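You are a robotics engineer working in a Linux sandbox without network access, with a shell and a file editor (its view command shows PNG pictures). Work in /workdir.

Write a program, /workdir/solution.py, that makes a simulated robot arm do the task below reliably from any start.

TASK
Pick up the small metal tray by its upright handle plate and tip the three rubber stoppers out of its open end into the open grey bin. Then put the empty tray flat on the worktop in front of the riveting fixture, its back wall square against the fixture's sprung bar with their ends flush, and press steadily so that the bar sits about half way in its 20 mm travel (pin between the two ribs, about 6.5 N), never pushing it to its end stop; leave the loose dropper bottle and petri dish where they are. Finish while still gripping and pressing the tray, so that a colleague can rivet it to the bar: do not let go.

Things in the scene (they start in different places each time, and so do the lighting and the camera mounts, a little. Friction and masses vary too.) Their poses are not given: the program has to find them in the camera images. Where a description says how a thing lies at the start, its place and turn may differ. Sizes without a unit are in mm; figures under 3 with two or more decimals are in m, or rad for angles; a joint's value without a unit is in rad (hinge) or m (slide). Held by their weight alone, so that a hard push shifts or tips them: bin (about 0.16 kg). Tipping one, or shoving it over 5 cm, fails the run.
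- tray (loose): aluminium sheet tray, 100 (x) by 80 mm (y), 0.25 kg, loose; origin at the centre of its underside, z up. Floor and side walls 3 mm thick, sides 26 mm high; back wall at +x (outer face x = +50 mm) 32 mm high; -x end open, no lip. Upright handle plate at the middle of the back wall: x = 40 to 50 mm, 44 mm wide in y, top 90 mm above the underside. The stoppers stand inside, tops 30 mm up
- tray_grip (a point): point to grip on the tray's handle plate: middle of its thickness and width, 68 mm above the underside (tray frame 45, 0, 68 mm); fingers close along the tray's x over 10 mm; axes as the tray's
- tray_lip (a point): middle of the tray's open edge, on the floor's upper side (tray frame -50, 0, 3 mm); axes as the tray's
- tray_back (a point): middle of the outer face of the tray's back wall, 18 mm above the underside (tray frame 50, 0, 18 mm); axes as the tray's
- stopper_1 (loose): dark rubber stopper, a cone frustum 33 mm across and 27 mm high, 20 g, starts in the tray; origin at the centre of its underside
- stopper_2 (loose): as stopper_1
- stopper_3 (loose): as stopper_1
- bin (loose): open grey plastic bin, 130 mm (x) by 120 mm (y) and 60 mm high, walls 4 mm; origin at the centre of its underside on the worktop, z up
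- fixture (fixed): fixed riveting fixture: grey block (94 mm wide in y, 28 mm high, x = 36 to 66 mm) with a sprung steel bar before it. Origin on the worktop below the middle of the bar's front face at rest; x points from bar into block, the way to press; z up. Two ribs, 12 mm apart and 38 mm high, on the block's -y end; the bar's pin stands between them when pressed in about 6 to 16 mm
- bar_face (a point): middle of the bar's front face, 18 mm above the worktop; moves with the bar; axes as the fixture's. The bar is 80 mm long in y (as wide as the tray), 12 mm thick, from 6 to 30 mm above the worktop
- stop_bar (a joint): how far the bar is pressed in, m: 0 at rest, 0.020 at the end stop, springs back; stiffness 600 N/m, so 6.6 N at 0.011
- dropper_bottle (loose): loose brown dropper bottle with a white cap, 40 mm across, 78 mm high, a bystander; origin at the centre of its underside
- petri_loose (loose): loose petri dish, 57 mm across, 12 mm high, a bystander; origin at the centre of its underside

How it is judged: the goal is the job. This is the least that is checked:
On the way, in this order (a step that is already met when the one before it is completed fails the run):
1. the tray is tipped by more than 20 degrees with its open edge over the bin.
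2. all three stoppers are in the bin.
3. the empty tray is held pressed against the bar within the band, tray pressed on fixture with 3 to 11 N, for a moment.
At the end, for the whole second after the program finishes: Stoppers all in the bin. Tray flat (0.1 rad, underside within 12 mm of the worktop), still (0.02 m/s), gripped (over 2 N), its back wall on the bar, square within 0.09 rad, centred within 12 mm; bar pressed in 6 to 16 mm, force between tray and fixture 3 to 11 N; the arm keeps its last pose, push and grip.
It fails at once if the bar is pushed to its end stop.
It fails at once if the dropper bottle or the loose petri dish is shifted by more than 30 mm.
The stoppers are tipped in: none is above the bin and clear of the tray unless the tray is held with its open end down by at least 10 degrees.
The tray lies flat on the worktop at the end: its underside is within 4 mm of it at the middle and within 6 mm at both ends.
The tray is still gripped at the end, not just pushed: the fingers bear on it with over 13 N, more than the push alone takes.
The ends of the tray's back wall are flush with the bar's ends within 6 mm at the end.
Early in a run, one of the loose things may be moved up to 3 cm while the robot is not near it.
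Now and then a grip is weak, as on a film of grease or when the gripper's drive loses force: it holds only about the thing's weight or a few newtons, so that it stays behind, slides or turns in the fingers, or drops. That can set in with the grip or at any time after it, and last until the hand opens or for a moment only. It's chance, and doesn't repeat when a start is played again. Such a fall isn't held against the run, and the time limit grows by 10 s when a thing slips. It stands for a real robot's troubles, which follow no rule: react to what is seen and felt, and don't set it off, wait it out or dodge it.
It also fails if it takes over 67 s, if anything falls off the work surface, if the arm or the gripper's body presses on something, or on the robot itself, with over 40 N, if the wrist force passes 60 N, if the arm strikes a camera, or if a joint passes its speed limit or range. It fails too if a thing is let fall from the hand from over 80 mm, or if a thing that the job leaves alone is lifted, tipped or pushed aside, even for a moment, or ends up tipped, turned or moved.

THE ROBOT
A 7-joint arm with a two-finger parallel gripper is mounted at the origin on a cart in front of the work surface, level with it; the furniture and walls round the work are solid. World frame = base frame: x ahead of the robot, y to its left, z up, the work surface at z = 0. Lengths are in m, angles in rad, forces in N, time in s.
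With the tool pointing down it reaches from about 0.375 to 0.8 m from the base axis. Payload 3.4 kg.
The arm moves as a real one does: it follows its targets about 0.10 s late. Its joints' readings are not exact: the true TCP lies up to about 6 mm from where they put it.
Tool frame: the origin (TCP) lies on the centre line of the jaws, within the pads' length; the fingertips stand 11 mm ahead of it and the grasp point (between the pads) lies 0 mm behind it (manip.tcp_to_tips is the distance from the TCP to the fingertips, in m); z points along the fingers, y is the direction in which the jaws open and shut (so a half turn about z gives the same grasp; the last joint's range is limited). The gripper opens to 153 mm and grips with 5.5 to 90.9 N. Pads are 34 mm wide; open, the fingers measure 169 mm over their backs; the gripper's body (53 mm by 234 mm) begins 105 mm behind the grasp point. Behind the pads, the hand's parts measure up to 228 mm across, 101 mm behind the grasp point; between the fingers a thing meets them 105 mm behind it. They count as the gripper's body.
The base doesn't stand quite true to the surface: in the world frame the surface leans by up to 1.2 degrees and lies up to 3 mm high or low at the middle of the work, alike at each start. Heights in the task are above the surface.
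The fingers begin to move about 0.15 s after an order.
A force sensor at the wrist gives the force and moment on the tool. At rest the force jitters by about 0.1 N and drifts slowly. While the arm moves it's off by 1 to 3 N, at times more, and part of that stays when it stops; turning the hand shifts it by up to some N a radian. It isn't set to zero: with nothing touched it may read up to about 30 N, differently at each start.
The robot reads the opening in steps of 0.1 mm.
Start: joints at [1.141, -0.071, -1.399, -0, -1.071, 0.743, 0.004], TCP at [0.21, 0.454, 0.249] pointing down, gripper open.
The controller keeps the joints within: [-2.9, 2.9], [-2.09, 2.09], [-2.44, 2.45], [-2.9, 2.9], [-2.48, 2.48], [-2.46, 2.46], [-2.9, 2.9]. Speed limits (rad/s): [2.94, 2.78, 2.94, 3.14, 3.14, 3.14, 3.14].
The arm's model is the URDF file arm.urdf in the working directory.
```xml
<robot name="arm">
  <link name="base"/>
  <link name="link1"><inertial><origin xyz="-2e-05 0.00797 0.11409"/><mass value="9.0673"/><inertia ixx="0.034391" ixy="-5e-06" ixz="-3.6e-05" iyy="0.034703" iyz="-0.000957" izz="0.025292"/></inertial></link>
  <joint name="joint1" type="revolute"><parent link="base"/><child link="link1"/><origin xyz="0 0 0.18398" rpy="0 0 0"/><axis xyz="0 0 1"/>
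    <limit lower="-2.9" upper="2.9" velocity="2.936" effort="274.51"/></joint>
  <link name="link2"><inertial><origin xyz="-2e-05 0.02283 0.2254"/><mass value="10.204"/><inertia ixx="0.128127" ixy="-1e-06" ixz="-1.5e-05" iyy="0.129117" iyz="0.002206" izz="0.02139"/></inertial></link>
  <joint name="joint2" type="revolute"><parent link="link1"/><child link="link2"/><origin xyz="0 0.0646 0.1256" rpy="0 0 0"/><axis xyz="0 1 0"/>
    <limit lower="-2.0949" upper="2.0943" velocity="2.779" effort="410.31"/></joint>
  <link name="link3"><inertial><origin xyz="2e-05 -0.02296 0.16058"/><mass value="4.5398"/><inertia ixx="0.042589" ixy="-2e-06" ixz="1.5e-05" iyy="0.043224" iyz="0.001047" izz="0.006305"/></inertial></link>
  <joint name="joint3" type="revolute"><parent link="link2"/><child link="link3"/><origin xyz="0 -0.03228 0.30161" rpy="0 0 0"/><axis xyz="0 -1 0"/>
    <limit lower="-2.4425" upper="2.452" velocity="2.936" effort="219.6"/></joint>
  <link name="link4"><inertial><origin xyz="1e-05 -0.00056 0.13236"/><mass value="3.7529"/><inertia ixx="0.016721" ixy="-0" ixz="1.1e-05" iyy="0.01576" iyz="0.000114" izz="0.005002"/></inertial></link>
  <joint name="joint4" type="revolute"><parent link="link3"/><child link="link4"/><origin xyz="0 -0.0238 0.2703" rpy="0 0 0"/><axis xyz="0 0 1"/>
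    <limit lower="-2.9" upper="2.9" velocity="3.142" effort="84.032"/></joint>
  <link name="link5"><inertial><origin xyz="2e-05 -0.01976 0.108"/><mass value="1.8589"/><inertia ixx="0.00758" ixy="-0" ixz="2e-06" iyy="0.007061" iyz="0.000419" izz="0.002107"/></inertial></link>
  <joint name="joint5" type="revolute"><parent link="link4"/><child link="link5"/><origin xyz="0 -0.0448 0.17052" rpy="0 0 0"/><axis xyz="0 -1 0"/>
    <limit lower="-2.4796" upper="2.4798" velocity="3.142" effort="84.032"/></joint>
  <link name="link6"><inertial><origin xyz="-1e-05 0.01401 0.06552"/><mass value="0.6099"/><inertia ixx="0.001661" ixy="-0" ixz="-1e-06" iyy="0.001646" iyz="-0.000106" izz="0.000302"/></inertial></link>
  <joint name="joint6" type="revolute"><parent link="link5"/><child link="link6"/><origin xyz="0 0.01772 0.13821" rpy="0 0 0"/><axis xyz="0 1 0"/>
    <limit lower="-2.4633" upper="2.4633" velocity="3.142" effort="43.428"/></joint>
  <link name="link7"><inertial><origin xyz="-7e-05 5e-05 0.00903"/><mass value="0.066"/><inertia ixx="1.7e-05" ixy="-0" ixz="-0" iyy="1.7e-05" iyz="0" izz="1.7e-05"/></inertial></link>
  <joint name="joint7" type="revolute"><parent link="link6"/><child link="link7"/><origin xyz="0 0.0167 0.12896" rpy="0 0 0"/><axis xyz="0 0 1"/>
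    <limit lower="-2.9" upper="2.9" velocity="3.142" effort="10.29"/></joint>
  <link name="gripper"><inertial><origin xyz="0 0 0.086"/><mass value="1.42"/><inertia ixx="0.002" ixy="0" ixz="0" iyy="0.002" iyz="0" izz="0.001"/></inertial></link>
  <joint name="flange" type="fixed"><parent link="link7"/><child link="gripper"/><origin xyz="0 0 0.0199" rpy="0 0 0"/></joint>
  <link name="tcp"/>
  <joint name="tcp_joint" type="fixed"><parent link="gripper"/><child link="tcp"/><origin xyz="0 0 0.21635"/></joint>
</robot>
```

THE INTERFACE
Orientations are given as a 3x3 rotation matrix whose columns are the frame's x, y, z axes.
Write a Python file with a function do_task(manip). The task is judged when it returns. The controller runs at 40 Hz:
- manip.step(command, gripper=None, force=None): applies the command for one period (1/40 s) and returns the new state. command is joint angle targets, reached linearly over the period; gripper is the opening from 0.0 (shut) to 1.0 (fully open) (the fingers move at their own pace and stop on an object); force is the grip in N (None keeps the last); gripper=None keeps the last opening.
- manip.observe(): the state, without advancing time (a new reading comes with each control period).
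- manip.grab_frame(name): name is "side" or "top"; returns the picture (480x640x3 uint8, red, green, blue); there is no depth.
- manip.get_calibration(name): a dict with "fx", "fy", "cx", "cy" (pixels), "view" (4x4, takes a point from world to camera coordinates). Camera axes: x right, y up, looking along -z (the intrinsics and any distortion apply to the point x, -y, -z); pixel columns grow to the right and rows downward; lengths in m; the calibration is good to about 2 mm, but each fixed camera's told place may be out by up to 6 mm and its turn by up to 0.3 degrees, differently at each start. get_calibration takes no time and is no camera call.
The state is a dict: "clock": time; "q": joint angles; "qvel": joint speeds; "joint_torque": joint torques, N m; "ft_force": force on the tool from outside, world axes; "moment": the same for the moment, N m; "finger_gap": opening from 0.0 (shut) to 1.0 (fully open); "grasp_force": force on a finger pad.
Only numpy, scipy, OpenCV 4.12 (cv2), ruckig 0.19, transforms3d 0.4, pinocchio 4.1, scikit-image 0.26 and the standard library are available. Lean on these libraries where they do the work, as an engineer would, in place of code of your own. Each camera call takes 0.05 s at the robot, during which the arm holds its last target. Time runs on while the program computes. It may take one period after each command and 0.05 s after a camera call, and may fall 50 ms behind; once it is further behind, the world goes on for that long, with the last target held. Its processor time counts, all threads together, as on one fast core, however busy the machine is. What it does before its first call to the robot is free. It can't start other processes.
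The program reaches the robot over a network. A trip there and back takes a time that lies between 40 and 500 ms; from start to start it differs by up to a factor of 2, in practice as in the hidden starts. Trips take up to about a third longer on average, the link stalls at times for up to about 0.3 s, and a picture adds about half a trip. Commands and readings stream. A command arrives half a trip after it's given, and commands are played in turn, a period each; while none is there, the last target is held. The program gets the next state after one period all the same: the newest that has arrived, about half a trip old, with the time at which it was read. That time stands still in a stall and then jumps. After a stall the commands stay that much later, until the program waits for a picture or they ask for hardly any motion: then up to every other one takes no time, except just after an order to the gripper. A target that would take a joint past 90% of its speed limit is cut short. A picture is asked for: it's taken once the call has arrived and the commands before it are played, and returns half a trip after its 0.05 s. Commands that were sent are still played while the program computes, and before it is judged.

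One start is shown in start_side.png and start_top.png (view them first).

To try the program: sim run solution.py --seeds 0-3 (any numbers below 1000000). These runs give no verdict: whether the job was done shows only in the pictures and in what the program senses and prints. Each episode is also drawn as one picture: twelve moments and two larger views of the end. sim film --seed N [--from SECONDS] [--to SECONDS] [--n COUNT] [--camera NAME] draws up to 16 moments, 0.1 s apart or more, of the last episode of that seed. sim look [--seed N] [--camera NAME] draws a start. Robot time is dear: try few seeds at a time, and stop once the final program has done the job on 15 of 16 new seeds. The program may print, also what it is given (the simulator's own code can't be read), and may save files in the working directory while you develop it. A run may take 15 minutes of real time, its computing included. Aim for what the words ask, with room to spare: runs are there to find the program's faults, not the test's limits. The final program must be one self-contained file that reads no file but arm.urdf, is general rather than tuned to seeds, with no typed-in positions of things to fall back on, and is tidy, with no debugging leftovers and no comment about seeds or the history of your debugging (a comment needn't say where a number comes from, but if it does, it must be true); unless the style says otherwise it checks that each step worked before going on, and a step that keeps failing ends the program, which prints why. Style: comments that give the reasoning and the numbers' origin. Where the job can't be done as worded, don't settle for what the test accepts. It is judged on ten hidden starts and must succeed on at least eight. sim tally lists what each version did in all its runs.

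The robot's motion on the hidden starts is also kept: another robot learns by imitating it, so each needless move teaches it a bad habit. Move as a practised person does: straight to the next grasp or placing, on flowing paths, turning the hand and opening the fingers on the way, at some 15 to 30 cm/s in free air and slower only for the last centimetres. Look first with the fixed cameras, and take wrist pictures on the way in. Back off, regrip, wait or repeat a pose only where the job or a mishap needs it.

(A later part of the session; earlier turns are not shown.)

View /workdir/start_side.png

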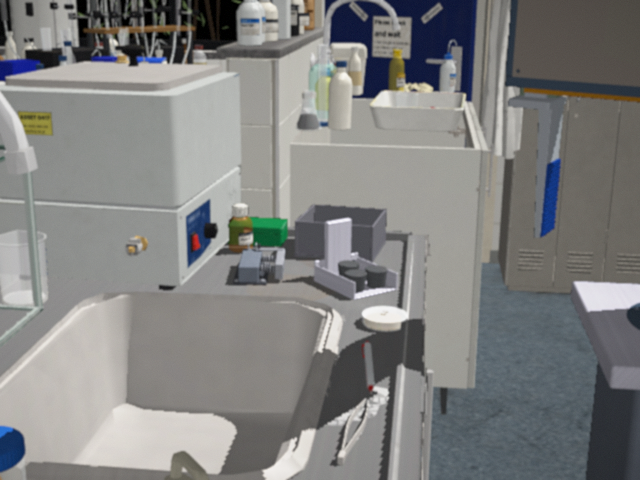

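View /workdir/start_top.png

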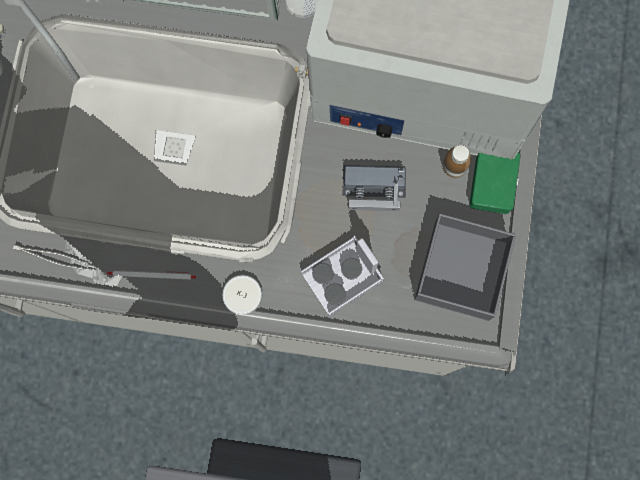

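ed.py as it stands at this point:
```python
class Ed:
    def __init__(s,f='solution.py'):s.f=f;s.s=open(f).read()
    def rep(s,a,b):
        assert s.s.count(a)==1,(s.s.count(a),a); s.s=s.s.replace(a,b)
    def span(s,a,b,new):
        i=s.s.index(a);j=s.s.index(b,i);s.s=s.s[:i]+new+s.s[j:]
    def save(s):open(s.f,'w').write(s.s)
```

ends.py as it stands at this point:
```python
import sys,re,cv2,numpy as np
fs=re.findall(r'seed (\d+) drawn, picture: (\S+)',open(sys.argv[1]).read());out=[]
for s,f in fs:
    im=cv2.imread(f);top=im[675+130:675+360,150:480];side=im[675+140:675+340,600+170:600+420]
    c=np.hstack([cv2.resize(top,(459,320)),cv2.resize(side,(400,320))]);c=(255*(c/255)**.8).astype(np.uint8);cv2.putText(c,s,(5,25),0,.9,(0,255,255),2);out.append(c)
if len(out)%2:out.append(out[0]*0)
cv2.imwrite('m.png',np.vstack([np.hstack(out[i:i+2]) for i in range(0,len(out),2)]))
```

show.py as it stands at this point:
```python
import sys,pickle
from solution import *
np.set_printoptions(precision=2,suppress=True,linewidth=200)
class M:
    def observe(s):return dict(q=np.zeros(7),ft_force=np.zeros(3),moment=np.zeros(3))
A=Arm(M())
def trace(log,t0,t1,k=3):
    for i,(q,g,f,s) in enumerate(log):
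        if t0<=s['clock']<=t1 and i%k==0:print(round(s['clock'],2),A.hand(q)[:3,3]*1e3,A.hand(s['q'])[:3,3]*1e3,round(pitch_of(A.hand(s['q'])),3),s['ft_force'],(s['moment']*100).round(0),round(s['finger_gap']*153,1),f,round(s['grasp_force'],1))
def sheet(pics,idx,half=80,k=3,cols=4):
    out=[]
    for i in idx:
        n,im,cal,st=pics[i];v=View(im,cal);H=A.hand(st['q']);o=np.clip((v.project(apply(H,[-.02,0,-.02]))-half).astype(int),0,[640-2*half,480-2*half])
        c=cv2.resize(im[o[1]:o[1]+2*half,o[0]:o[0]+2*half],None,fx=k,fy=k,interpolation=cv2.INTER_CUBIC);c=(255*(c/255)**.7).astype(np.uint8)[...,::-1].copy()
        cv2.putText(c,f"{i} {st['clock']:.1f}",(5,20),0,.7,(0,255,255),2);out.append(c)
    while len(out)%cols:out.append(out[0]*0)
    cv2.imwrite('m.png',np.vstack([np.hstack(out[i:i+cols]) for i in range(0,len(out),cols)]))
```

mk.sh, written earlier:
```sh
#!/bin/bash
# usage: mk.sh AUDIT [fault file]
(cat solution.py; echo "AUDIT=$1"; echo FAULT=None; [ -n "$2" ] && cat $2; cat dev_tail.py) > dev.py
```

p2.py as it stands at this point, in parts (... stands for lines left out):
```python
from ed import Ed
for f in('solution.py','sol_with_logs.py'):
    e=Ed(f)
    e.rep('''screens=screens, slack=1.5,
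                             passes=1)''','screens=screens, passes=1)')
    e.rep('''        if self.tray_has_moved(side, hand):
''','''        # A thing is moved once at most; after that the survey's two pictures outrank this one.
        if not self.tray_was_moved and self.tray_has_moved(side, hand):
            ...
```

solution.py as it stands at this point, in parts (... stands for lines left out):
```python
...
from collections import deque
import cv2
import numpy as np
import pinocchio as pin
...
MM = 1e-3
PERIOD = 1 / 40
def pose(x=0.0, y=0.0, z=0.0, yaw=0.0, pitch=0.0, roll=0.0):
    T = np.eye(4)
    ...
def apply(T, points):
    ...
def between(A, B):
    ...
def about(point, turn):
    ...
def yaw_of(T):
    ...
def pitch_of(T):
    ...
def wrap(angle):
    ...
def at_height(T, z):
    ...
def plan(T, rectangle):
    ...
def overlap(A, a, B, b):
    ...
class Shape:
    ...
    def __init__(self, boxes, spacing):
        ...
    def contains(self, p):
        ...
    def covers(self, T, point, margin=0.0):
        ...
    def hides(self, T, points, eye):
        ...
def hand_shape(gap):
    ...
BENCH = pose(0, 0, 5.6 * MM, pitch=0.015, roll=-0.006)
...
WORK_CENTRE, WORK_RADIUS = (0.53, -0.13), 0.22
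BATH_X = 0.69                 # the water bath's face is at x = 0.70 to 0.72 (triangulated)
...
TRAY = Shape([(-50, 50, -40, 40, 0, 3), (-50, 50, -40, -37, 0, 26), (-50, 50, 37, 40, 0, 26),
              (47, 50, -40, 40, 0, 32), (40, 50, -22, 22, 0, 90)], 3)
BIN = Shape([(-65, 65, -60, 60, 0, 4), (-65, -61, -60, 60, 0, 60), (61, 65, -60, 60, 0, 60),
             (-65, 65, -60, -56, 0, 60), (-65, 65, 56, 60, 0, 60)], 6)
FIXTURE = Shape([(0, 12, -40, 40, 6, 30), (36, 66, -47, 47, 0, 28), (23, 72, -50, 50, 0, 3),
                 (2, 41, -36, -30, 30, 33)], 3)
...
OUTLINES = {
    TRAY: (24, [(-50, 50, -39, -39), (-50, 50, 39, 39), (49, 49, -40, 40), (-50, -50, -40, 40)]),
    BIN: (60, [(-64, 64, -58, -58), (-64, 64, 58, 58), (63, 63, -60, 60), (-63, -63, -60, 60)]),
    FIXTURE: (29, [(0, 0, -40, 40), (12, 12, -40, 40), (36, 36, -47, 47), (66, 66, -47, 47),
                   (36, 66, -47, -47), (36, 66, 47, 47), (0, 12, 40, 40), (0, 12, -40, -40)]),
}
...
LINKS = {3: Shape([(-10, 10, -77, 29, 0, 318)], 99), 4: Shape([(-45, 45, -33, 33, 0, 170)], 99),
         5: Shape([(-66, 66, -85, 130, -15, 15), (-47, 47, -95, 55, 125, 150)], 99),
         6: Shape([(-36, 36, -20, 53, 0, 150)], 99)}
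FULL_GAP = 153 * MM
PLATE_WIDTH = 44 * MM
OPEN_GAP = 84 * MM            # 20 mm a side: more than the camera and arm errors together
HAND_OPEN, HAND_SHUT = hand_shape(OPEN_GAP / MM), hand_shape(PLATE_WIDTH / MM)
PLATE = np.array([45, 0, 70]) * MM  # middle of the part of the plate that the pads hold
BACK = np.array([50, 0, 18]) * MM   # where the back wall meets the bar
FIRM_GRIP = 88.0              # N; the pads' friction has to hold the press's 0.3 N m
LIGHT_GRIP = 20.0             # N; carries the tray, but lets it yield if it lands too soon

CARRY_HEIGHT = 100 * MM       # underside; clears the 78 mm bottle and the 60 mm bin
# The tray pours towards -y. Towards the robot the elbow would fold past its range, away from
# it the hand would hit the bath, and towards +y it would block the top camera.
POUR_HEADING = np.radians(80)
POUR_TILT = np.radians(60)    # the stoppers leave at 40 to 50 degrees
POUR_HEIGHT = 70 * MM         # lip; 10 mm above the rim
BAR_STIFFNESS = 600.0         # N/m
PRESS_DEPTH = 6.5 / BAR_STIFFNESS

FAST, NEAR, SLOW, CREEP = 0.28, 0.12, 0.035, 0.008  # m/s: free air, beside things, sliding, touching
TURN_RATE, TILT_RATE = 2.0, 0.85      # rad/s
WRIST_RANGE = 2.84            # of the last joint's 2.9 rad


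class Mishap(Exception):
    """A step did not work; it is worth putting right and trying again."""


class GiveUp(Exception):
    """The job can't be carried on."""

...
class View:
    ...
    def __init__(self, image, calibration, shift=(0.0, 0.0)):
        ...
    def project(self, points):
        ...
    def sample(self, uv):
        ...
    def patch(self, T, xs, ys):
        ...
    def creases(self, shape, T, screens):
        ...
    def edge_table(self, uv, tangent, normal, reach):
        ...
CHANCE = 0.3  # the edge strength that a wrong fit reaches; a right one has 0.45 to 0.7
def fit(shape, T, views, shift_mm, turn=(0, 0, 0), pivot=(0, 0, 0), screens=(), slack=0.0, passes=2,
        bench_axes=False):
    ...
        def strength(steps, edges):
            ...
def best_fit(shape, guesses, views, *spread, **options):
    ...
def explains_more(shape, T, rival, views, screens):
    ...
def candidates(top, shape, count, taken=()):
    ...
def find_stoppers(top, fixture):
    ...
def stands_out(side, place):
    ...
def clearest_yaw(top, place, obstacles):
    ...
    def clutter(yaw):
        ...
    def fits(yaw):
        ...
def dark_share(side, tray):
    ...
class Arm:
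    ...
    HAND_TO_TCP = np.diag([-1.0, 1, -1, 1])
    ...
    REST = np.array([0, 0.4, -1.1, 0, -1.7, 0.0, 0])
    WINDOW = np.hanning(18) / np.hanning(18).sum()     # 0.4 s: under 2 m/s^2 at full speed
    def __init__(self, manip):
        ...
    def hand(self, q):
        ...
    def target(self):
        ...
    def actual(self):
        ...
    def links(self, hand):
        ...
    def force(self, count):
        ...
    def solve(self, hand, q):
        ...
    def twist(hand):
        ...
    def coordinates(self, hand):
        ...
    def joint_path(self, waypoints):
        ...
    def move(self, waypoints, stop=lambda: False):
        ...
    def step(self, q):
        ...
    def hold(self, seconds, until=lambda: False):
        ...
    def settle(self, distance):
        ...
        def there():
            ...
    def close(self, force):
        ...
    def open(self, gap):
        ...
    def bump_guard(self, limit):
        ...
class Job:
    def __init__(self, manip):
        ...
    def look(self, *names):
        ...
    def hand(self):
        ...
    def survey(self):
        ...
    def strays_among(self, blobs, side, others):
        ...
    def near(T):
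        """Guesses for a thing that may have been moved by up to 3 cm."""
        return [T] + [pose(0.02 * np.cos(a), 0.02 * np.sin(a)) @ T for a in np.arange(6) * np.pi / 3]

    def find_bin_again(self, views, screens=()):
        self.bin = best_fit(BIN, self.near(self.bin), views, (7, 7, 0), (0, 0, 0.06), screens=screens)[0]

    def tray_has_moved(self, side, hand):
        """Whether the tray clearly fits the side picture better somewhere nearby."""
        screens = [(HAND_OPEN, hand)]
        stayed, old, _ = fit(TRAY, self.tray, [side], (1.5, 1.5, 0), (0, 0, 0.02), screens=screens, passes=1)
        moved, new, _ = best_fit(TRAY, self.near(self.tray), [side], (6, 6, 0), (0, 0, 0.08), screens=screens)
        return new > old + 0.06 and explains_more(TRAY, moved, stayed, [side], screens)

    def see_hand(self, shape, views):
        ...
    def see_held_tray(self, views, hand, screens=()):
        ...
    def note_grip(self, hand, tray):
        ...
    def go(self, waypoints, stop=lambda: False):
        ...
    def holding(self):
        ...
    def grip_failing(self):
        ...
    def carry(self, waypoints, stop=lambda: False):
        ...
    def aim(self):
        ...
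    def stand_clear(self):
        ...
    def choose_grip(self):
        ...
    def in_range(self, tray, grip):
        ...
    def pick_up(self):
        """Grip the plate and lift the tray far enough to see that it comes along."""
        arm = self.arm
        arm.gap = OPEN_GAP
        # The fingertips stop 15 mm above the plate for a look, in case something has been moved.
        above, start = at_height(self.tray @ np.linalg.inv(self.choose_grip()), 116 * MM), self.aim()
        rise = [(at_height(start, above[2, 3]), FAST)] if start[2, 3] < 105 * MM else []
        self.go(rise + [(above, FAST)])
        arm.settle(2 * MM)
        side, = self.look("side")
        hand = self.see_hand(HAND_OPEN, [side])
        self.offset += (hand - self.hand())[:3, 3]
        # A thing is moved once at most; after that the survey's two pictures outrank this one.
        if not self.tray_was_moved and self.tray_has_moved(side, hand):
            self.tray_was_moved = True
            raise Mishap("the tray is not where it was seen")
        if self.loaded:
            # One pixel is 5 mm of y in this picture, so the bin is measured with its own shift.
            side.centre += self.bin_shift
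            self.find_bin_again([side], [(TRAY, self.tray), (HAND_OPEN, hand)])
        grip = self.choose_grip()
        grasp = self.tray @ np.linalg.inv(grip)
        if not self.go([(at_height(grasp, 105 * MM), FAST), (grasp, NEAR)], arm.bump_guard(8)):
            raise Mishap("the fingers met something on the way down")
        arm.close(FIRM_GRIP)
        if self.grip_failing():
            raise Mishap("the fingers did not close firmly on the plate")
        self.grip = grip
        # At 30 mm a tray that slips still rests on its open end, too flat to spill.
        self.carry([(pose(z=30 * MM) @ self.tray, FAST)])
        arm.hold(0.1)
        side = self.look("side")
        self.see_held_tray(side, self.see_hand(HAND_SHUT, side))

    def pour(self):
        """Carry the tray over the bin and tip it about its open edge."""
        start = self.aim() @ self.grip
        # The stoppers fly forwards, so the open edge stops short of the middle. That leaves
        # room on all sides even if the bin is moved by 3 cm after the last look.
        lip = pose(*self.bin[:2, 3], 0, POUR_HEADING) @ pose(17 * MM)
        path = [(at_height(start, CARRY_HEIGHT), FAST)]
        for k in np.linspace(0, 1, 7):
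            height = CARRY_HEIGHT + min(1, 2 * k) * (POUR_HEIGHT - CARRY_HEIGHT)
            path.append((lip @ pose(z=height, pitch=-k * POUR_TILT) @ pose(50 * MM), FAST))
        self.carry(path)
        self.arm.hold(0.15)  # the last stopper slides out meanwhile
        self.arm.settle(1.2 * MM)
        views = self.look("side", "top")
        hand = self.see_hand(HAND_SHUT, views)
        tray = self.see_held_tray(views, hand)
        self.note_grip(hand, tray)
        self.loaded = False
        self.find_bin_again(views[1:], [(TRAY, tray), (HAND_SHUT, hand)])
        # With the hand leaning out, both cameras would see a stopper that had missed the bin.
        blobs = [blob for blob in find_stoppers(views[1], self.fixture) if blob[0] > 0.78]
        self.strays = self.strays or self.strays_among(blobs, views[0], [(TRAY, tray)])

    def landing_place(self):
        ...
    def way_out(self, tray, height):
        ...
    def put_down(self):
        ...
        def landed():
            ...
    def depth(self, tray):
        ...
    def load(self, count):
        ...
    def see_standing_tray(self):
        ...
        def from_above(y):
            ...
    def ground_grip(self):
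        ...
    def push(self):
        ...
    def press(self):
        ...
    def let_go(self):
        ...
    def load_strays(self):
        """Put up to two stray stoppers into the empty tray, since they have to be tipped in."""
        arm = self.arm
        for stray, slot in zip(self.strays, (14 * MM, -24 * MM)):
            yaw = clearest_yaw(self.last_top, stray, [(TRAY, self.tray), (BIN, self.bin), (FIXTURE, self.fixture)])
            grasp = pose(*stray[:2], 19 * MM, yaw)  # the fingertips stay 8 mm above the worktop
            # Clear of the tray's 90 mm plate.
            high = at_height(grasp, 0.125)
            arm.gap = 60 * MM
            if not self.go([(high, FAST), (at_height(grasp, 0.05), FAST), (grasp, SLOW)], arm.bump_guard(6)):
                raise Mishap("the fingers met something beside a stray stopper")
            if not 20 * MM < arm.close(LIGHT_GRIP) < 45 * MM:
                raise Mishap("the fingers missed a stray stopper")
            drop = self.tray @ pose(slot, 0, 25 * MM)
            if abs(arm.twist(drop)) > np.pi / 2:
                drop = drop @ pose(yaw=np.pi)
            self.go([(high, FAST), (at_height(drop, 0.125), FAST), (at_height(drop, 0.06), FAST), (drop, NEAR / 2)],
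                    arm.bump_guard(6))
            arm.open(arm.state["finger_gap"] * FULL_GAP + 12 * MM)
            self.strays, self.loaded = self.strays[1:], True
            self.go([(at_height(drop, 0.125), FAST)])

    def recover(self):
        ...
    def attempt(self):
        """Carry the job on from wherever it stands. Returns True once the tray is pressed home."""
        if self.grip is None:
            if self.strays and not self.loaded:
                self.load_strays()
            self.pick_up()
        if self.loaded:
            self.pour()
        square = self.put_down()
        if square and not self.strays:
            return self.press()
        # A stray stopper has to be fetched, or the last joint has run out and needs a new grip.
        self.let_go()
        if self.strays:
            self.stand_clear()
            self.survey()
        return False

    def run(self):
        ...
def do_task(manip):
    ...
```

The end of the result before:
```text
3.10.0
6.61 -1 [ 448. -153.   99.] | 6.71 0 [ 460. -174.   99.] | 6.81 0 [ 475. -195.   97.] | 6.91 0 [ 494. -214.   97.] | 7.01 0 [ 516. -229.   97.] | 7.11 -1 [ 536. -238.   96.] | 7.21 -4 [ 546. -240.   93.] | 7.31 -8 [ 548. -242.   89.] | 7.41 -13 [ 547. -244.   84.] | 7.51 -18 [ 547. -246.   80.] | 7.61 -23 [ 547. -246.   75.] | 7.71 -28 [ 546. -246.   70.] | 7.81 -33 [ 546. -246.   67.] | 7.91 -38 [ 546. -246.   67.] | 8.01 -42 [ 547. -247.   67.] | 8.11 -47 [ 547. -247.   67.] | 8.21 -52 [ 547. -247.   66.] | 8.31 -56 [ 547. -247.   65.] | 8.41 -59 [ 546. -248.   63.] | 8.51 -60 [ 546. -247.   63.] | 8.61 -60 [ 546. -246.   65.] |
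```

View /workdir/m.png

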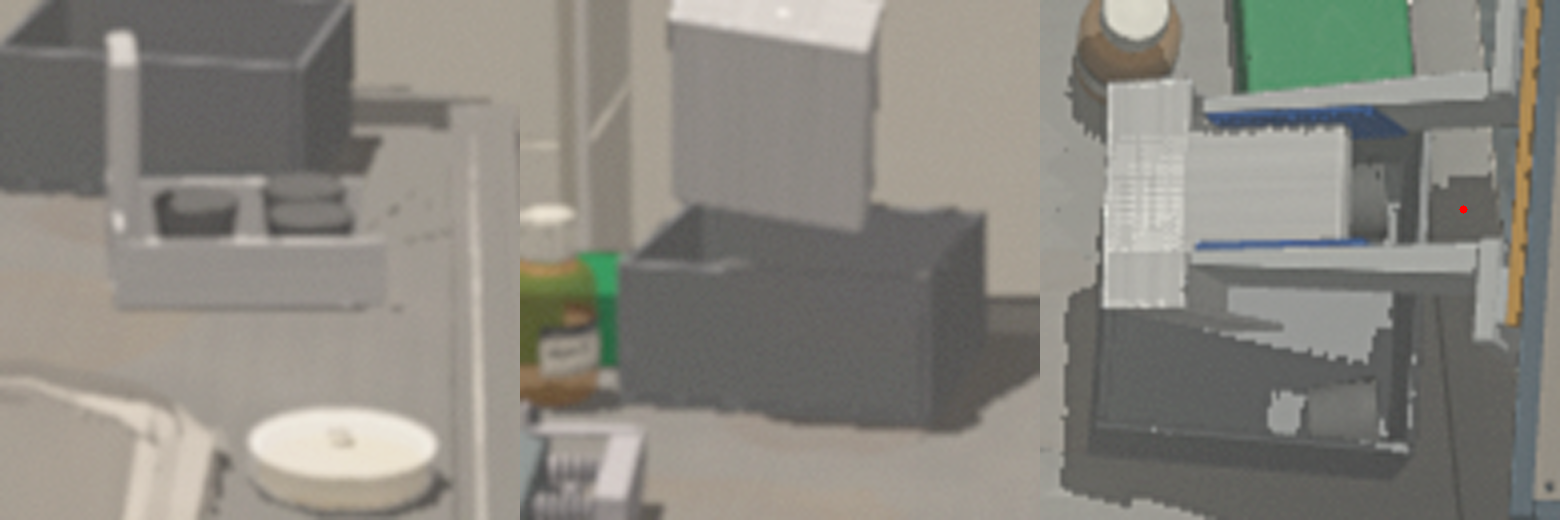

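```bash
cd /workdir && cat > tumble.py <<'E'
import mujoco,numpy as np,sys
from multiprocessing import Pool
a=np.arange(16)*np.pi/8
V=' '.join(f'{r*np.cos(t):.5f} {r*np.sin(t):.5f} {z}' for r,z in((.013,0),(.0165,.027)) for t in a)
def box(x0,x1,y0,y1,z0,z1):return f'<geom type="box" size="{(x1-x0)/2e3} {(y1-y0)/2e3} {(z1-z0)/2e3}" pos="{(x1+x0)/2e3} {(y1+y0)/2e3} {(z1+z0)/2e3}"/>'
def run(args):
    seed,prof=args;rng=np.random.default_rng(seed);mu=rng.uniform(.55,1.15)
    tray=''.join(box(*b) for b in[(0,100,-40,40,0,3),(0,100,-40,-37,0,26),(0,100,37,40,0,26),(97,100,-40,40,0,32),(90,100,-22,22,0,90)])
    bin_=''.join(box(*b) for b in[(-60,60,-65,65,-10,4),(-60,-56,-65,65,0,60),(56,60,-65,65,0,60),(-60,60,-65,-61,0,60),(-60,60,61,65,0,60)])
    st=''.join(f'<body pos="{.017+x+rng.normal(0,.002)} {y+rng.normal(0,.0007)} .1032" euler="0 0 {rng.uniform(0,360)}"><freejoint/><geom type="mesh" mesh="s" mass=".02"/></body>' for x,y in((.028,.018),(.028,-.018),(.068,rng.uniform(-.01,.01))))
    m=mujoco.MjModel.from_xml_string(f'''<mujoco><option timestep=".002" cone="elliptic" impratio="5" integrator="implicitfast"/><default><geom friction="{mu} .005 .0001" solref=".006 1"/></default><asset><mesh name="s" vertex="{V}"/></asset>
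<worldbody>{bin_}<geom type="plane" size="1 1 1" pos="0 0 -.001"/><body pos=".017 0 0"><joint type="slide" axis="0 0 1" armature="1000"/><joint type="hinge" axis="0 -1 0" armature="1000"/>{tray.replace('<geom','<geom contype="2" conaffinity="0"')}</body>{st.replace('<geom','<geom conaffinity="3"')}</worldbody></mujoco>''')
    d=mujoco.MjData(m);P=np.array(prof,float);T=np.r_[0,np.cumsum(np.radians(np.diff(P[:,0]))/P[1:,2])];t=np.arange(-.7,T[-1]+1.2,.002);w=np.hanning(210);w/=w.sum()
    th=np.convolve(np.interp(t,T,np.radians(P[:,0])),w,'valid');z=np.convolve(np.interp(t,T,P[:,1]/1e3),w,'valid');vth=np.gradient(th,.002);vz=np.gradient(z,.002)
    last=np.zeros(3);done=np.zeros(3,bool);fall=np.zeros(3);ang=np.zeros(3)
    for k in range(len(th)):
        d.qpos[:2]=z[k],th[k];d.qvel[:2]=vz[k],vth[k];mujoco.mj_step(m,d)
        b=m.geom_bodyid[d.contact.geom] if d.ncon else np.zeros((0,2))
        for i in range(3):
            if done[i]:continue
            o=set(b[(b==i+2).any(1)].ravel())-{i+2}
            if 0 in o or any(done[int(j)-2] for j in o if j>=2):done[i]=True;fall[i]=last[i]-d.xpos[i+2,2]
            elif o:last[i]=d.xpos[i+2,2];ang[i]=th[k]
    out=((np.abs(d.xpos[2:,0])>.058)|(np.abs(d.xpos[2:,1])>.063)|(d.xpos[2:,2]>.062)).any()
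    return fall.max()*1e3,out,np.degrees(ang.max()),T[-1]
PR={'now':[(0,100,0),(30,67,.85),(60,64,.85)],
 'slow.4':[(0,100,0),(30,67,.85),(55,64,.4)],
 'slow.25':[(0,100,0),(30,67,.85),(52,64,.25)],
 'fast1.5':[(0,100,0),(30,67,.85),(60,64,1.5)],
 'dip45':[(0,100,0),(25,67,.85),(42,45,.85),(60,45,.85)],
 'dip35slow':[(0,100,0),(25,67,.85),(40,35,.5),(55,35,.5)]}
if __name__=='__main__':
  with Pool() as p:
    for n,pr in PR.items():
        r=np.array(p.map(run,[(s,pr) for s in range(300)]));print(f'{n:10}',np.percentile(r[:,0],[10,50,90,97,100]).round(),'>80:',(r[:,0]>80).mean().round(3),'out',r[:,1].mean().round(3),'leave',np.percentile(r[:,2],[5,50,100]).round(),'T',r[0,3].round(2))
E
nproc; time OMP_NUM_THREADS=1 python tumble.py
```

```text
4
now        [47. 56. 68. 70. 85.] >80: 0.003 out 0.0 leave [45. 53. 56.] T 1.23
slow.4     [45. 63. 71. 73. 79.] >80: 0.0 out 0.0 leave [40. 48. 50.] T 1.71
slow.25    [43. 64. 72. 73. 75.] >80: 0.0 out 0.0 leave [37. 46. 47.] T 2.15
fast1.5    [48. 58. 65. 75. 98.] >80: 0.027 out 0.0 leave [52. 58. 59.] T 0.97
dip45      [28. 35. 39. 41. 45.] >80: 0.0 out 0.0 leave [46. 53. 56.] T 1.23
dip35slow  [18. 20. 27. 28. 32.] >80: 0.0 out 0.003 leave [41. 49. 51.] T 1.56

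real	0m35.389s
user	2m17.337s
sys	0m0.188s
```

```bash
cd /workdir && sed -i 's/d.xpos\[i+2,2\]/d.xipos[i+2,2]/g; s/^        b=m.geom_bodyid/        if k%EVERY:continue\n        b=m.geom_bodyid/; s/^a=np.arange(16)/EVERY=int(sys.argv[1])\na=np.arange(16)/' tumble.py && python - <<'E'
s=open('/workdir/tumble.py').read()
s=s.replace(" 'fast1.5':[(0,100,0),(30,67,.85),(60,64,1.5)],\n"," 'dip45slow':[(0,100,0),(25,67,.85),(38,45,.6),(55,45,.4)],\n")
open('/workdir/tumble.py','w').write(s)
E
for e in 1 12; do echo every $e; OMP_NUM_THREADS=1 python tumble.py $e; done
```

```text
every 1
now        [51. 61. 66. 67. 72.] >80: 0.0 out 0.0 leave [45. 53. 56.] T 1.23
slow.4     [51. 54. 62. 64. 66.] >80: 0.0 out 0.0 leave [40. 48. 50.] T 1.71
slow.25    [49. 55. 61. 62. 65.] >80: 0.0 out 0.0 leave [37. 46. 47.] T 2.15
dip45slow  [28. 34. 43. 44. 48.] >80: 0.0 out 0.0 leave [41. 48. 50.] T 1.63
dip45      [29. 43. 48. 50. 51.] >80: 0.0 out 0.0 leave [46. 53. 56.] T 1.23
dip35slow  [19. 22. 34. 36. 39.] >80: 0.0 out 0.003 leave [41. 49. 51.] T 1.56
every 12
now        [ 70.  75.  81.  92. 107.] >80: 0.12 out 0.0 leave [40. 51. 56.] T 1.23
slow.4     [63. 72. 77. 80. 92.] >80: 0.033 out 0.0 leave [38. 47. 49.] T 1.71
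slow.25    [58. 71. 76. 77. 81.] >80: 0.007 out 0.0 leave [36. 45. 47.] T 2.15
dip45slow  [41. 50. 58. 62. 77.] >80: 0.0 out 0.0 leave [39. 47. 49.] T 1.63
dip45      [51. 56. 62. 66. 78.] >80: 0.0 out 0.0 leave [42. 50. 55.] T 1.23
dip35slow  [30. 42. 49. 56. 63.] >80: 0.0 out 0.003 leave [39. 48. 51.] T 1.56
```

```bash
cd /workdir && sim film --seed 28 --from 23.6 --to 28.1 --n 16 --camera side; sim film --seed 28 --from 32.4 --to 33.9 --n 16 --camera top; python - <<'E'
import cv2,glob,numpy as np,os
fs=sorted(glob.glob('/workdir/pics/part_*_28.png'),key=os.path.getmtime)[-2:];out=[]
for f,(x0,y0) in zip(fs,((115,75),(150,75))):
    im=cv2.imread(f);T=[]
    for k in range(16):
        t=im[k//4*225:k//4*225+225,k%4*300:k%4*300+300];c=cv2.resize(t[y0:y0+75,x0:x0+85],None,fx=2.6,fy=2.6,interpolation=cv2.INTER_CUBIC);c=(255*(c/255)**.7).astype(np.uint8);c[:14,:70]=t[:14,:70];T.append(c)
    out+= [np.hstack(T[:8]),np.hstack(T[8:])]
cv2.imwrite('/workdir/m.png',np.vstack(out))
E
```

View /workdir/m.png

```text
picture: /workdir/pics/part_5_28.png
picture: /workdir/pics/part_6_28.png
```

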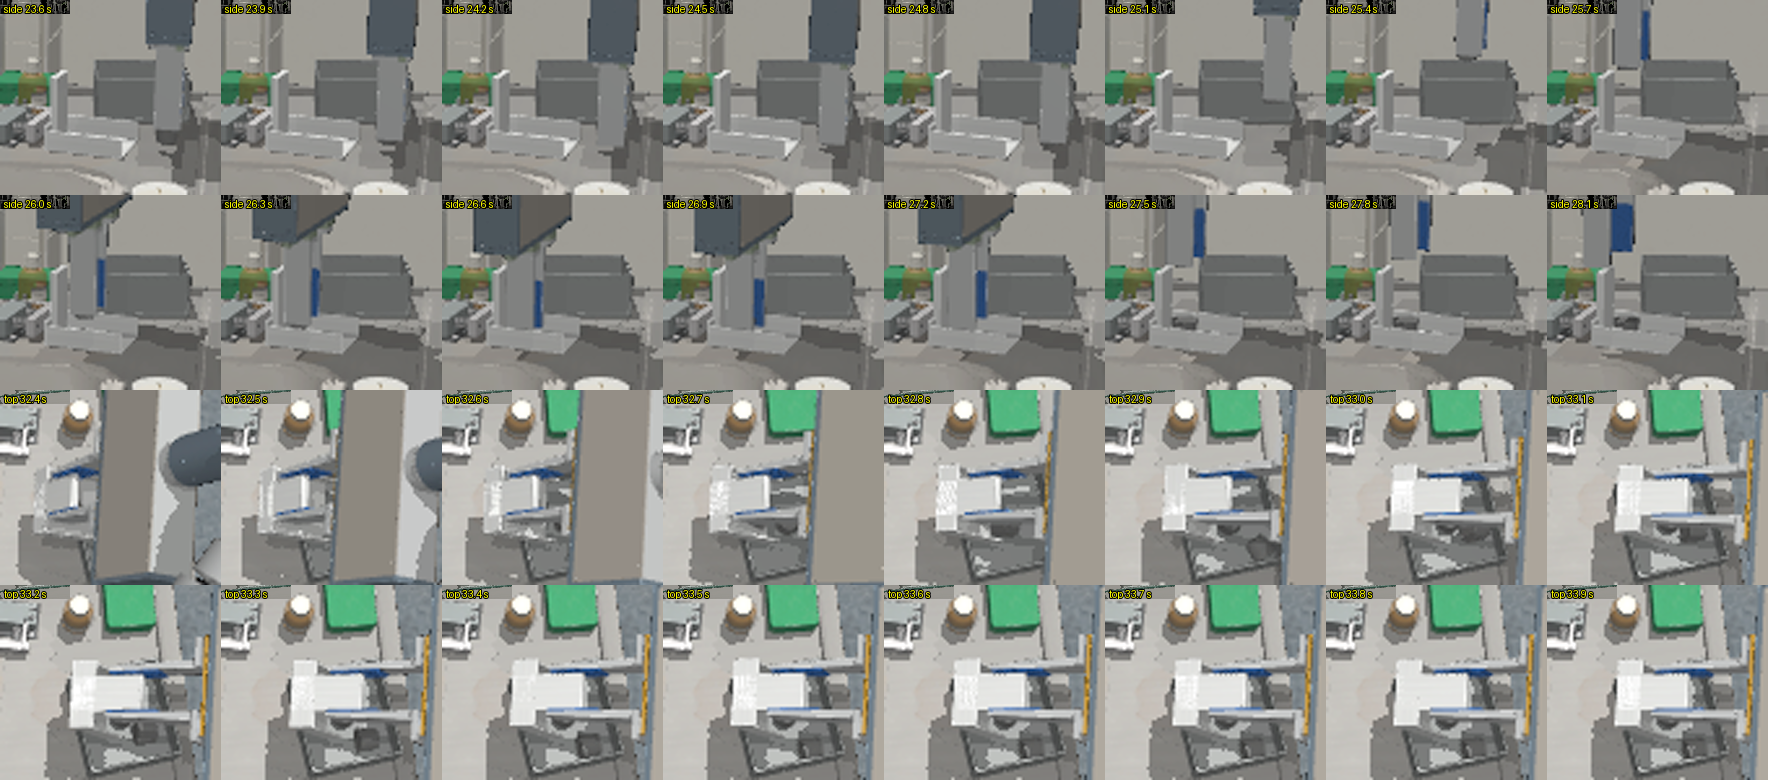

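```bash
cd /workdir && python - <<'E'
import re
s=open('tumble.py').read()
s=s[:s.index("PR={")]+'''PR={'now':[(0,100,0),(30,67,.85),(60,64,.85)],
 '35-50@.25':[(0,100,0),(30,67,.85),(35,66,.85),(50,66,.25),(60,64,.85)],
 '35-48@.2':[(0,100,0),(30,67,.85),(35,66,.85),(48,66,.2),(60,64,.85)],
 '32-50@.2':[(0,100,0),(30,67,.85),(32,66,.85),(50,66,.2),(60,64,.85)],
 '35-50@.12':[(0,100,0),(30,67,.85),(35,66,.85),(50,66,.12),(60,64,.85)]}
'''+s[s.index("if __name__"):].replace('range(300)','range(600)').replace('[10,50,90,97,100]','[10,50,90,97,99,100]')
open('tumble.py','w').write(s)
E
for e in 12; do OMP_NUM_THREADS=1 python tumble.py $e; done;  sed -i 's/solref=".006 1"/solref=".004 .5"/' tumble.py; OMP_NUM_THREADS=1 python tumble.py 1
```

```text
now        [ 70.  75.  80.  91. 101. 107.] >80: 0.108 out 0.0 leave [40. 51. 56.] T 1.23
35-50@.25  [63. 73. 77. 78. 84. 90.] >80: 0.023 out 0.0 leave [37. 45. 47.] T 1.97
35-48@.2   [61. 72. 77. 78. 81. 91.] >80: 0.015 out 0.0 leave [37. 45. 46.] T 2.1
32-50@.2   [60. 71. 77. 78. 84. 92.] >80: 0.017 out 0.0 leave [35. 44. 46.] T 2.43
35-50@.12  [60. 71. 77. 78. 82. 88.] >80: 0.015 out 0.0 leave [36. 43. 44.] T 3.11
now        [49. 64. 70. 80. 84. 88.] >80: 0.03 out 0.018 leave [44. 52. 56.] T 1.23
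35-50@.25  [49. 57. 65. 70. 79. 87.] >80: 0.01 out 0.013 leave [38. 45. 47.] T 1.97
35-48@.2   [50. 58. 65. 71. 74. 84.] >80: 0.008 out 0.012 leave [37. 44. 46.] T 2.1
32-50@.2   [51. 57. 64. 69. 77. 83.] >80: 0.005 out 0.01 leave [35. 44. 46.] T 2.43
35-50@.12  [51. 58. 65. 69. 79. 84.] >80: 0.008 out 0.013 leave [36. 43. 44.] T 3.11
```

```bash
cd /workdir && cat > p3.py <<'E'
from ed import Ed
for f in('solution.py','sol_with_logs.py'):
    e=Ed(f)
    e.rep('''POUR_TILT = np.radians(60)    # the stoppers leave at 40 to 50 degrees
''','')
    e.rep('''TURN_RATE, TILT_RATE = 2.0, 0.85      # rad/s
''','''TURN_RATE, TILT_RATE = 2.0, 0.85      # rad/s
# Tilts in degrees, and the speed up to each. The stoppers start at about 40 degrees; if the slope
# grew fast then, they would tumble off it in a leap. 22 mm/s is 0.2 rad/s about the open edge.
POUR = [(0, FAST), (10, FAST), (20, FAST), (30, FAST), (35, FAST), (42, 0.022), (48, 0.022), (54, FAST), (60, FAST)]
''')
    e.span('''        for k in np.linspace(0, 1, 7):''','''        self.arm.settle(1.2''','''        for tilt, speed in POUR:
            height = np.interp(tilt, (0, 30), (CARRY_HEIGHT, POUR_HEIGHT))
            path.append((lip @ pose(z=height, pitch=-np.radians(tilt)) @ pose(50 * MM), speed))
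        self.carry(path)
''')
    e.rep('''        if self.loaded:
            # One pixel is 5 mm of y in this picture, so the bin is measured with its own shift.
            side.centre += self.bin_shift
            self.find_bin_again([side], [(TRAY, self.tray), (HAND_OPEN, hand)])
''','''        self.follow_bin(side, [(TRAY, self.tray), (HAND_OPEN, hand)])
''')
    e.rep('''        side = self.look("side")
        self.see_held_tray(side, self.see_hand(HAND_SHUT, side))
''','''        side, = self.look("side")
        hand = self.see_hand(HAND_SHUT, [side])
        self.follow_bin(side, [(TRAY, self.see_held_tray([side], hand)), (HAND_SHUT, hand)])
''')
    e.rep('''    def tray_has_moved(''','''    def follow_bin(self, side, screens):
        """Keep track of the bin until the pour, since it may be moved at any time before."""
        if self.loaded:
            # One pixel is 5 mm of y in this picture, so the bin is measured with its own shift.
            side.centre += self.bin_shift
            self.find_bin_again([side], screens)

    def tray_has_moved(''')
    e.rep('''        # With the hand leaning out, both cameras would see a stopper that had missed the bin.
        blobs = [blob for blob in find_stoppers(views[1], self.fixture) if blob[0] > 0.78]
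''','''        # With the hand leaning out, a stopper that had missed the bin would show. It has to score
        # well, because a patch of shadow framed by the fingers reaches 0.8.
        blobs = [blob for blob in find_stoppers(views[1], self.fixture) if blob[0] > 0.83]
''')
    e.rep('''            arm.open(arm.state["finger_gap"] * FULL_GAP + 12 * MM)
''','''            held = arm.state["finger_gap"] * FULL_GAP
            arm.open(held + 12 * MM)
            if held < 20 * MM:
                raise Mishap("a stray stopper has dropped from the fingers")
''')
    e.rep('''        # A stray stopper has to be fetched, or the last joint has run out and needs a new grip.
''','''        print("Letting go:", "a stopper seems to lie on the worktop." if self.strays else "the last joint has run out.")
''')
    e.save()
E
python p3.py; awk 'length>120{print FNR": "length}' solution.py; grep -n "POUR_TILT" *.py | cut -c1-100; cat kt.py | head -50
```

```text
dev.py:168:POUR_TILT = np.radians(60)    # the stoppers leave at 40 to 50 degrees
dev.py:792:            path.append((lip @ pose(z=height, pitch=-k * POUR_TILT) @ pose(50 * MM), FAST
p3.py:4:    e.rep('''POUR_TILT = np.radians(60)    # the stoppers leave at 40 to 50 degrees
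# offline kinematic sweep of the nominal paths
from show import *
import solution,itertools
solution.LOG=lambda *a:None
class K:
    def __init__(s):s.q=np.array([1.141,-0.071,-1.399,0,-1.071,0.743,0.004]);s.Q=[]
    def observe(s):return dict(q=s.q,ft_force=np.zeros(3),moment=np.zeros(3),finger_gap=44/153,grasp_force=90)
    def step(s,q,**k):s.q=q;s.Q.append(q);return s.observe()
rng=np.random.default_rng(0);bad=0;worst=0;mx=0;lo=np.ones(7)*9;hi=-lo;fin=[];D=[]
for n in range(150):
    m=K();j=Job(m);j.tray=pose(rng.uniform(.43,.54),rng.uniform(-.15,-.03),0,rng.uniform(-np.pi,np.pi));j.bin=pose(rng.uniform(.42,.555),rng.uniform(-.325,-.2),0,rng.uniform(-.2,.2));j.fixture=pose(rng.uniform(.55,.615),rng.uniform(-.14,-.035),0,rng.uniform(-.2,.2))
    try:
        g=j.choose_grip();j.go([(at_height(j.tray@np.linalg.inv(g),.116),FAST)]);j.go([(j.tray@np.linalg.inv(g),FAST)]);j.grip=g
        j.look=None
        try:j.pour()
        except TypeError:pass
        try:j.put_down()
        except Mishap:pass
    except GiveUp as e:bad+=1;print(e,j.bin[:2,3],yaw_of(j.tray),j.tray[:2,3]);continue
    Q=np.array(m.Q);lo=np.minimum(lo,Q.min(0));hi=np.maximum(hi,Q.max(0));fin.append(Q[-1]);D.append(len(Q)/40)
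    P=np.array([apply(A.hand(q),[(a*.0265,b*.117,z) for a in(-1,1) for b in(-1,1) for z in(.11,.215)]) for q in Q[::3]]).reshape(-1,3)
    P=P[(P[:,2]<.295)&(P[:,1]<.01)&(P[:,1]>-.35)];c=(P[:,0]-(.718+.065*P[:,1])).max();worst=max(worst,c+1)
    if c>-.012:print('bath',round(c*1e3),j.bin[:2,3],j.tray[:2,3],yaw_of(j.tray),j.fixture[0,3])
print(bad,'bath',worst-1,lo,hi,np.mean(fin,0),np.std(fin,0),np.mean(D),max(D))
```

```bash
cd /workdir && OMP_NUM_THREADS=1 python kt.py | tail -3 && sim run solution.py --seeds 400-405 | tee o1.txt | grep -v drawn; python ends.py o1.txt; sim tally | tail -1
```

View /workdir/m.png

```text
0 bath -0.016371753990314653 [-1.15 -0.26 -1.66 -0.01 -1.91 -0.29 -2.81] [ 1.14  1.18 -0.34  0.88 -1.07  1.21  2.83] [-0.14  0.51 -1.09 -0.01 -1.59 -0.04  0.06] [0.05 0.05 0.07 0.   0.03 0.04 0.73] 11.476666666666667 12.825
seed 400: ran (17.77 s, 1.03 s of it while the program computed)
  peaks (forces smoothed over 0.04 s; joint_speed as a share of its limit): {'wrist_N': 17.05, 'joint_speed': 0.69}
  printed:
    Holding the tray on the bar: 10.1 mm in, 6.6 N, -0.2 mm from flush.
seed 401: ran (16.85 s, 1.05 s of it while the program computed)
  peaks (forces smoothed over 0.04 s; joint_speed as a share of its limit): {'wrist_N': 16.1, 'joint_speed': 0.68}
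  printed:
    Holding the tray on the bar: 10.0 mm in, 5.9 N, -0.2 mm from flush.
seed 402: ran (17.97 s, 1.03 s of it while the program computed)
  peaks (forces smoothed over 0.04 s; joint_speed as a share of its limit): {'wrist_N': 16.26, 'joint_speed': 0.69}
  printed:
    Holding the tray on the bar: 10.1 mm in, 6.3 N, 0.3 mm from flush.
seed 403: ran (17.96 s, 1.04 s of it while the program computed)
  peaks (forces smoothed over 0.04 s; joint_speed as a share of its limit): {'wrist_N': 14.08, 'joint_speed': 0.71}
  printed:
    Holding the tray on the bar: 9.5 mm in, 6.3 N, 0.5 mm from flush.
seed 404: ran (17.46 s, 0.98 s of it while the program computed)
  peaks (forces smoothed over 0.04 s; joint_speed as a share of its limit): {'wrist_N': 31.12, 'joint_speed': 0.68}
  printed:
    Holding the tray on the bar: 10.2 mm in, 6.0 N, -0.5 mm from flush.
seed 405: ran (26.0 s, 1.3 s of it while the program computed)
  peaks (forces smoothed over 0.04 s; joint_speed as a share of its limit): {'wrist_N': 17.16, 'joint_speed': 0.68}
  printed:
    Trying again: the grip is failing.
    Holding the tray on the bar: 7.5 mm in, 6.8 N, 0.1 mm from flush.
6 run
version 16, solution.py as it stands: 6 runs, on seeds 400-405; peak wrist force 31 N, highest fall 47 mm, largest shift of a thing to be left alone 0 mm
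```

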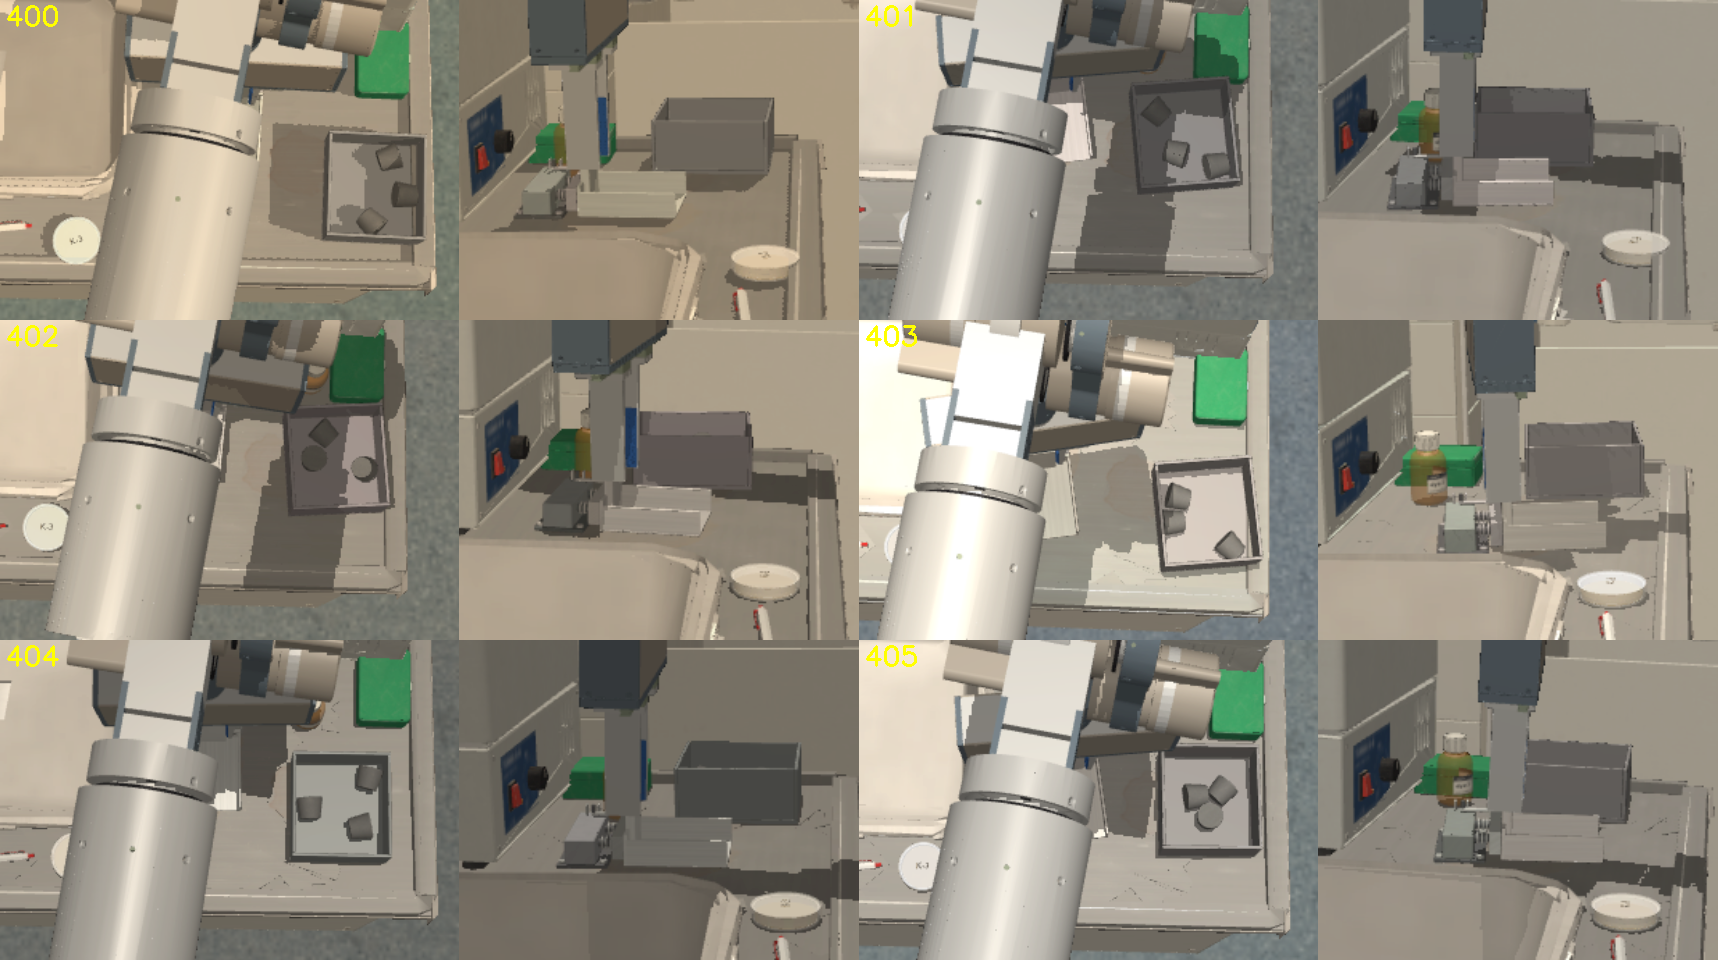

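```bash
cd /workdir && LIMIT=20 ./mk.sh 0; sim run dev.py --seeds 404 | grep -v sideways; cat > t30.py <<'E'
from show import *
import glob
for f in sorted(glob.glob('runs/*.pkl'))[-9:]:
    log,pics,L=pickle.load(open(f,'rb'));F=np.array([s['ft_force'] for *_,s in log]);D=np.linalg.norm(F-F[0],axis=1);i=D.argmax();s=log[i][3]
    print(f[-10:],round(D[i],1),round(s['clock'],2),F[i]-F[0],A.hand(s['q'])[:3,3]*1e3,round(s['finger_gap']*153,1),round(s['grasp_force']))
t=s['clock'];trace(log,t-.25,t+.25,1)
E
python t30.py
```

```text
seed 404: ran (18.72 s, 1.17 s of it while the program computed)
  peaks (forces smoothed over 0.04 s; joint_speed as a share of its limit): {'wrist_N': 32.06, 'joint_speed': 0.67}
  printed:
     0.24 survey 0.552 [ 0.469 -0.081] 2.237 [ 0.498 -0.267] [ 0.588 -0.081] 0.014
     0.24 stoppers 3 0 [] [0.94, 0.94, 0.93, 0.57]
     3.33 hand 0.474 [-2.688  0.    -0.827] [-2.688  0.    -0.827]
     3.33 moved? 0.433 0.464 [ 0.737 -7.052]
     3.33 bin 0.585 [ 0.5   -0.243] -0.009
     5.44 hand 0.493 [0.653 0.    2.138] [-2.035  0.     1.311]
     5.44 held 0.495 0.418 [-5.186  0.327  0.294] 0.009 0.011 yaw -0.003
     5.44 bin 0.598 [ 0.499 -0.244] -0.01
     9.25 hand 0.525 [-0.984  1.53   0.529] [-3.673  1.53  -0.297]
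     9.25 held 0.638 0.607 [-3.54   0.141 -0.103] 0.002 -1.044 yaw 0.001
     9.25 bin 0.518 [ 0.5   -0.243] -0.003
    13.38 touch 0.344 3.899
    13.86 hand 0.534 [-1.712  0.     0.352] [-4.4    0.    -0.475]
    13.86 held 0.537 0.453 [-1.993  1.45   0.31 ] 0.043 0.041 yaw 0.001
    13.86 dark 0.0 depth -0.015
    15.63 pushed 1.65 0.006 1.331 12.538
    15.90 hand 0.539 [-0.848  0.     1.029] [-5.248  4.32   0.202]
    15.90 held 0.489 0.447 [-0.019  0.298 -1.48 ] 0.007 0.01 yaw 0.001
    16.17 press 9.673 10.55 [ 5.935  2.447 -0.036] 0.01
    16.82 pushed 0.65 0.012 0.247 12.843
    17.09 hand 0.555 [-0.009 -0.     0.356] [-5.258  1.772 -0.471]
    17.09 held 0.494 0.447 [-0.098  0.422  0.496] 0.006 0.01 yaw -0.0
    17.36 press 10.527 10.825 [ 6.762  2.107 -0.267] 0.01
    Holding the tray on the bar: 10.5 mm in, 6.8 N, -1.0 mm from flush.
    17.36 finished True
    runs/r1799224429335277421.pkl
seed 404 drawn, picture: /workdir/pics/film_81_404.png
1 run
701049.pkl 15.7 21.03 [-0.51  3.53 15.25] [579.46 -80.03  61.08] 43.3 88
862199.pkl 15.1 31.56 [ 0.15  1.8  14.94] [590.4  -36.96  62.64] 43.3 88
519197.pkl 7.7 14.44 [-3.31  1.38 -6.77] [532.32 -84.3  107.8 ] 43.3 88
217781.pkl 6.4 5.95 [-1.94 -0.36 -6.07] [525.63 -77.71 125.91] 43.3 88
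554552.pkl 6.3 6.22 [-1.42 -0.49 -6.14] [ 516.51 -129.56  102.99] 43.3 88
889197.pkl 32.5 11.91 [ 1.62  0.34 32.44] [547.94 -46.08 113.59] 2.0 17
785952.pkl 13.4 6.65 [-2.49  0.18 13.13] [498.12 -94.48  59.95] 44.0 8
884568.pkl 13.4 12.84 [-1.2   1.49 13.31] [569.95 -47.04  55.5 ] 43.4 88
277421.pkl 20.7 13.26 [-0.58 -0.46 20.72] [579.72 -81.53  61.17] 43.3 88
13.01 [579.48 -81.54  59.38] [579.84 -81.55  63.32] -0.003 [ 8.75 10.99 -2.09] [-5. -4. 30.] 43.4 88.0 88.0
13.03 [579.48 -81.54  59.18] [579.93 -81.56  63.23] -0.004 [ 8.76 11.   -1.87] [-6. -4. 30.] 43.4 88.0 88.0
13.06 [579.48 -81.54  58.98] [579.98 -81.57  63.09] -0.004 [ 8.69 10.99 -1.89] [-5. -4. 31.] 43.4 88.0 88.0
13.08 [579.48 -81.54  58.78] [580.   -81.57  62.91] -0.004 [ 8.7  11.06 -2.07] [-5. -5. 31.] 43.4 88.0 88.0
13.11 [579.48 -81.54  58.58] [579.99 -81.56  62.68] -0.004 [ 8.71 10.97 -2.21] [-5. -3. 30.] 43.4 88.0 88.0
13.13 [579.48 -81.54  58.38] [579.96 -81.56  62.41] -0.004 [ 8.97 10.99 -2.24] [-5. -4. 31.] 43.4 88.0 88.0
13.16 [579.48 -81.54  58.18] [579.91 -81.55  62.11] -0.003 [ 8.88 11.01 -2.37] [-5. -3. 30.] 43.4 88.0 88.0
13.18 [579.48 -81.54  57.98] [579.84 -81.53  61.79] -0.003 [ 8.89 11.24 -2.3 ] [-5. -3. 31.] 43.4 88.0 88.0
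13.21 [579.48 -81.54  57.78] [579.77 -81.53  61.46] -0.003 [ 8.74 11.04 -2.33] [-5. -4. 30.] 43.4 88.0 88.0
13.23 [579.48 -81.54  57.58] [579.72 -81.53  61.22] -0.003 [ 7.93 10.2  14.22] [-6. 20. 32.] 43.4 88.0 88.0
13.26 [579.48 -81.54  57.43] [579.72 -81.53  61.17] -0.003 [ 8.38 10.13 20.72] [-11.  25.  33.] 43.3 88.0 88.0
13.28 [579.48 -81.54  57.33] [579.74 -81.53  61.18] -0.003 [ 8.04 10.54 17.33] [-4. 32. 31.] 43.3 88.0 88.0
13.31 [579.48 -81.54  57.28] [579.75 -81.53  61.18] -0.003 [ 7.69 10.65 16.99] [-1. 40. 30.] 43.3 88.0 88.0
13.33 [579.48 -81.54  58.58] [579.77 -81.53  61.18] -0.003 [ 7.58 10.68 17.18] [ 1. 49. 30.] 43.3 88.0 88.0
13.36 [579.48 -81.54  59.88] [579.78 -81.54  61.18] -0.003 [ 7.19 10.88 17.53] [ 4. 57. 29.] 43.3 88.0 88.0
13.38 [579.48 -81.54  61.18] [579.8  -81.54  61.18] -0.003 [ 6.91 10.98 17.75] [ 5. 64. 28.] 43.3 88.0 88.0
```

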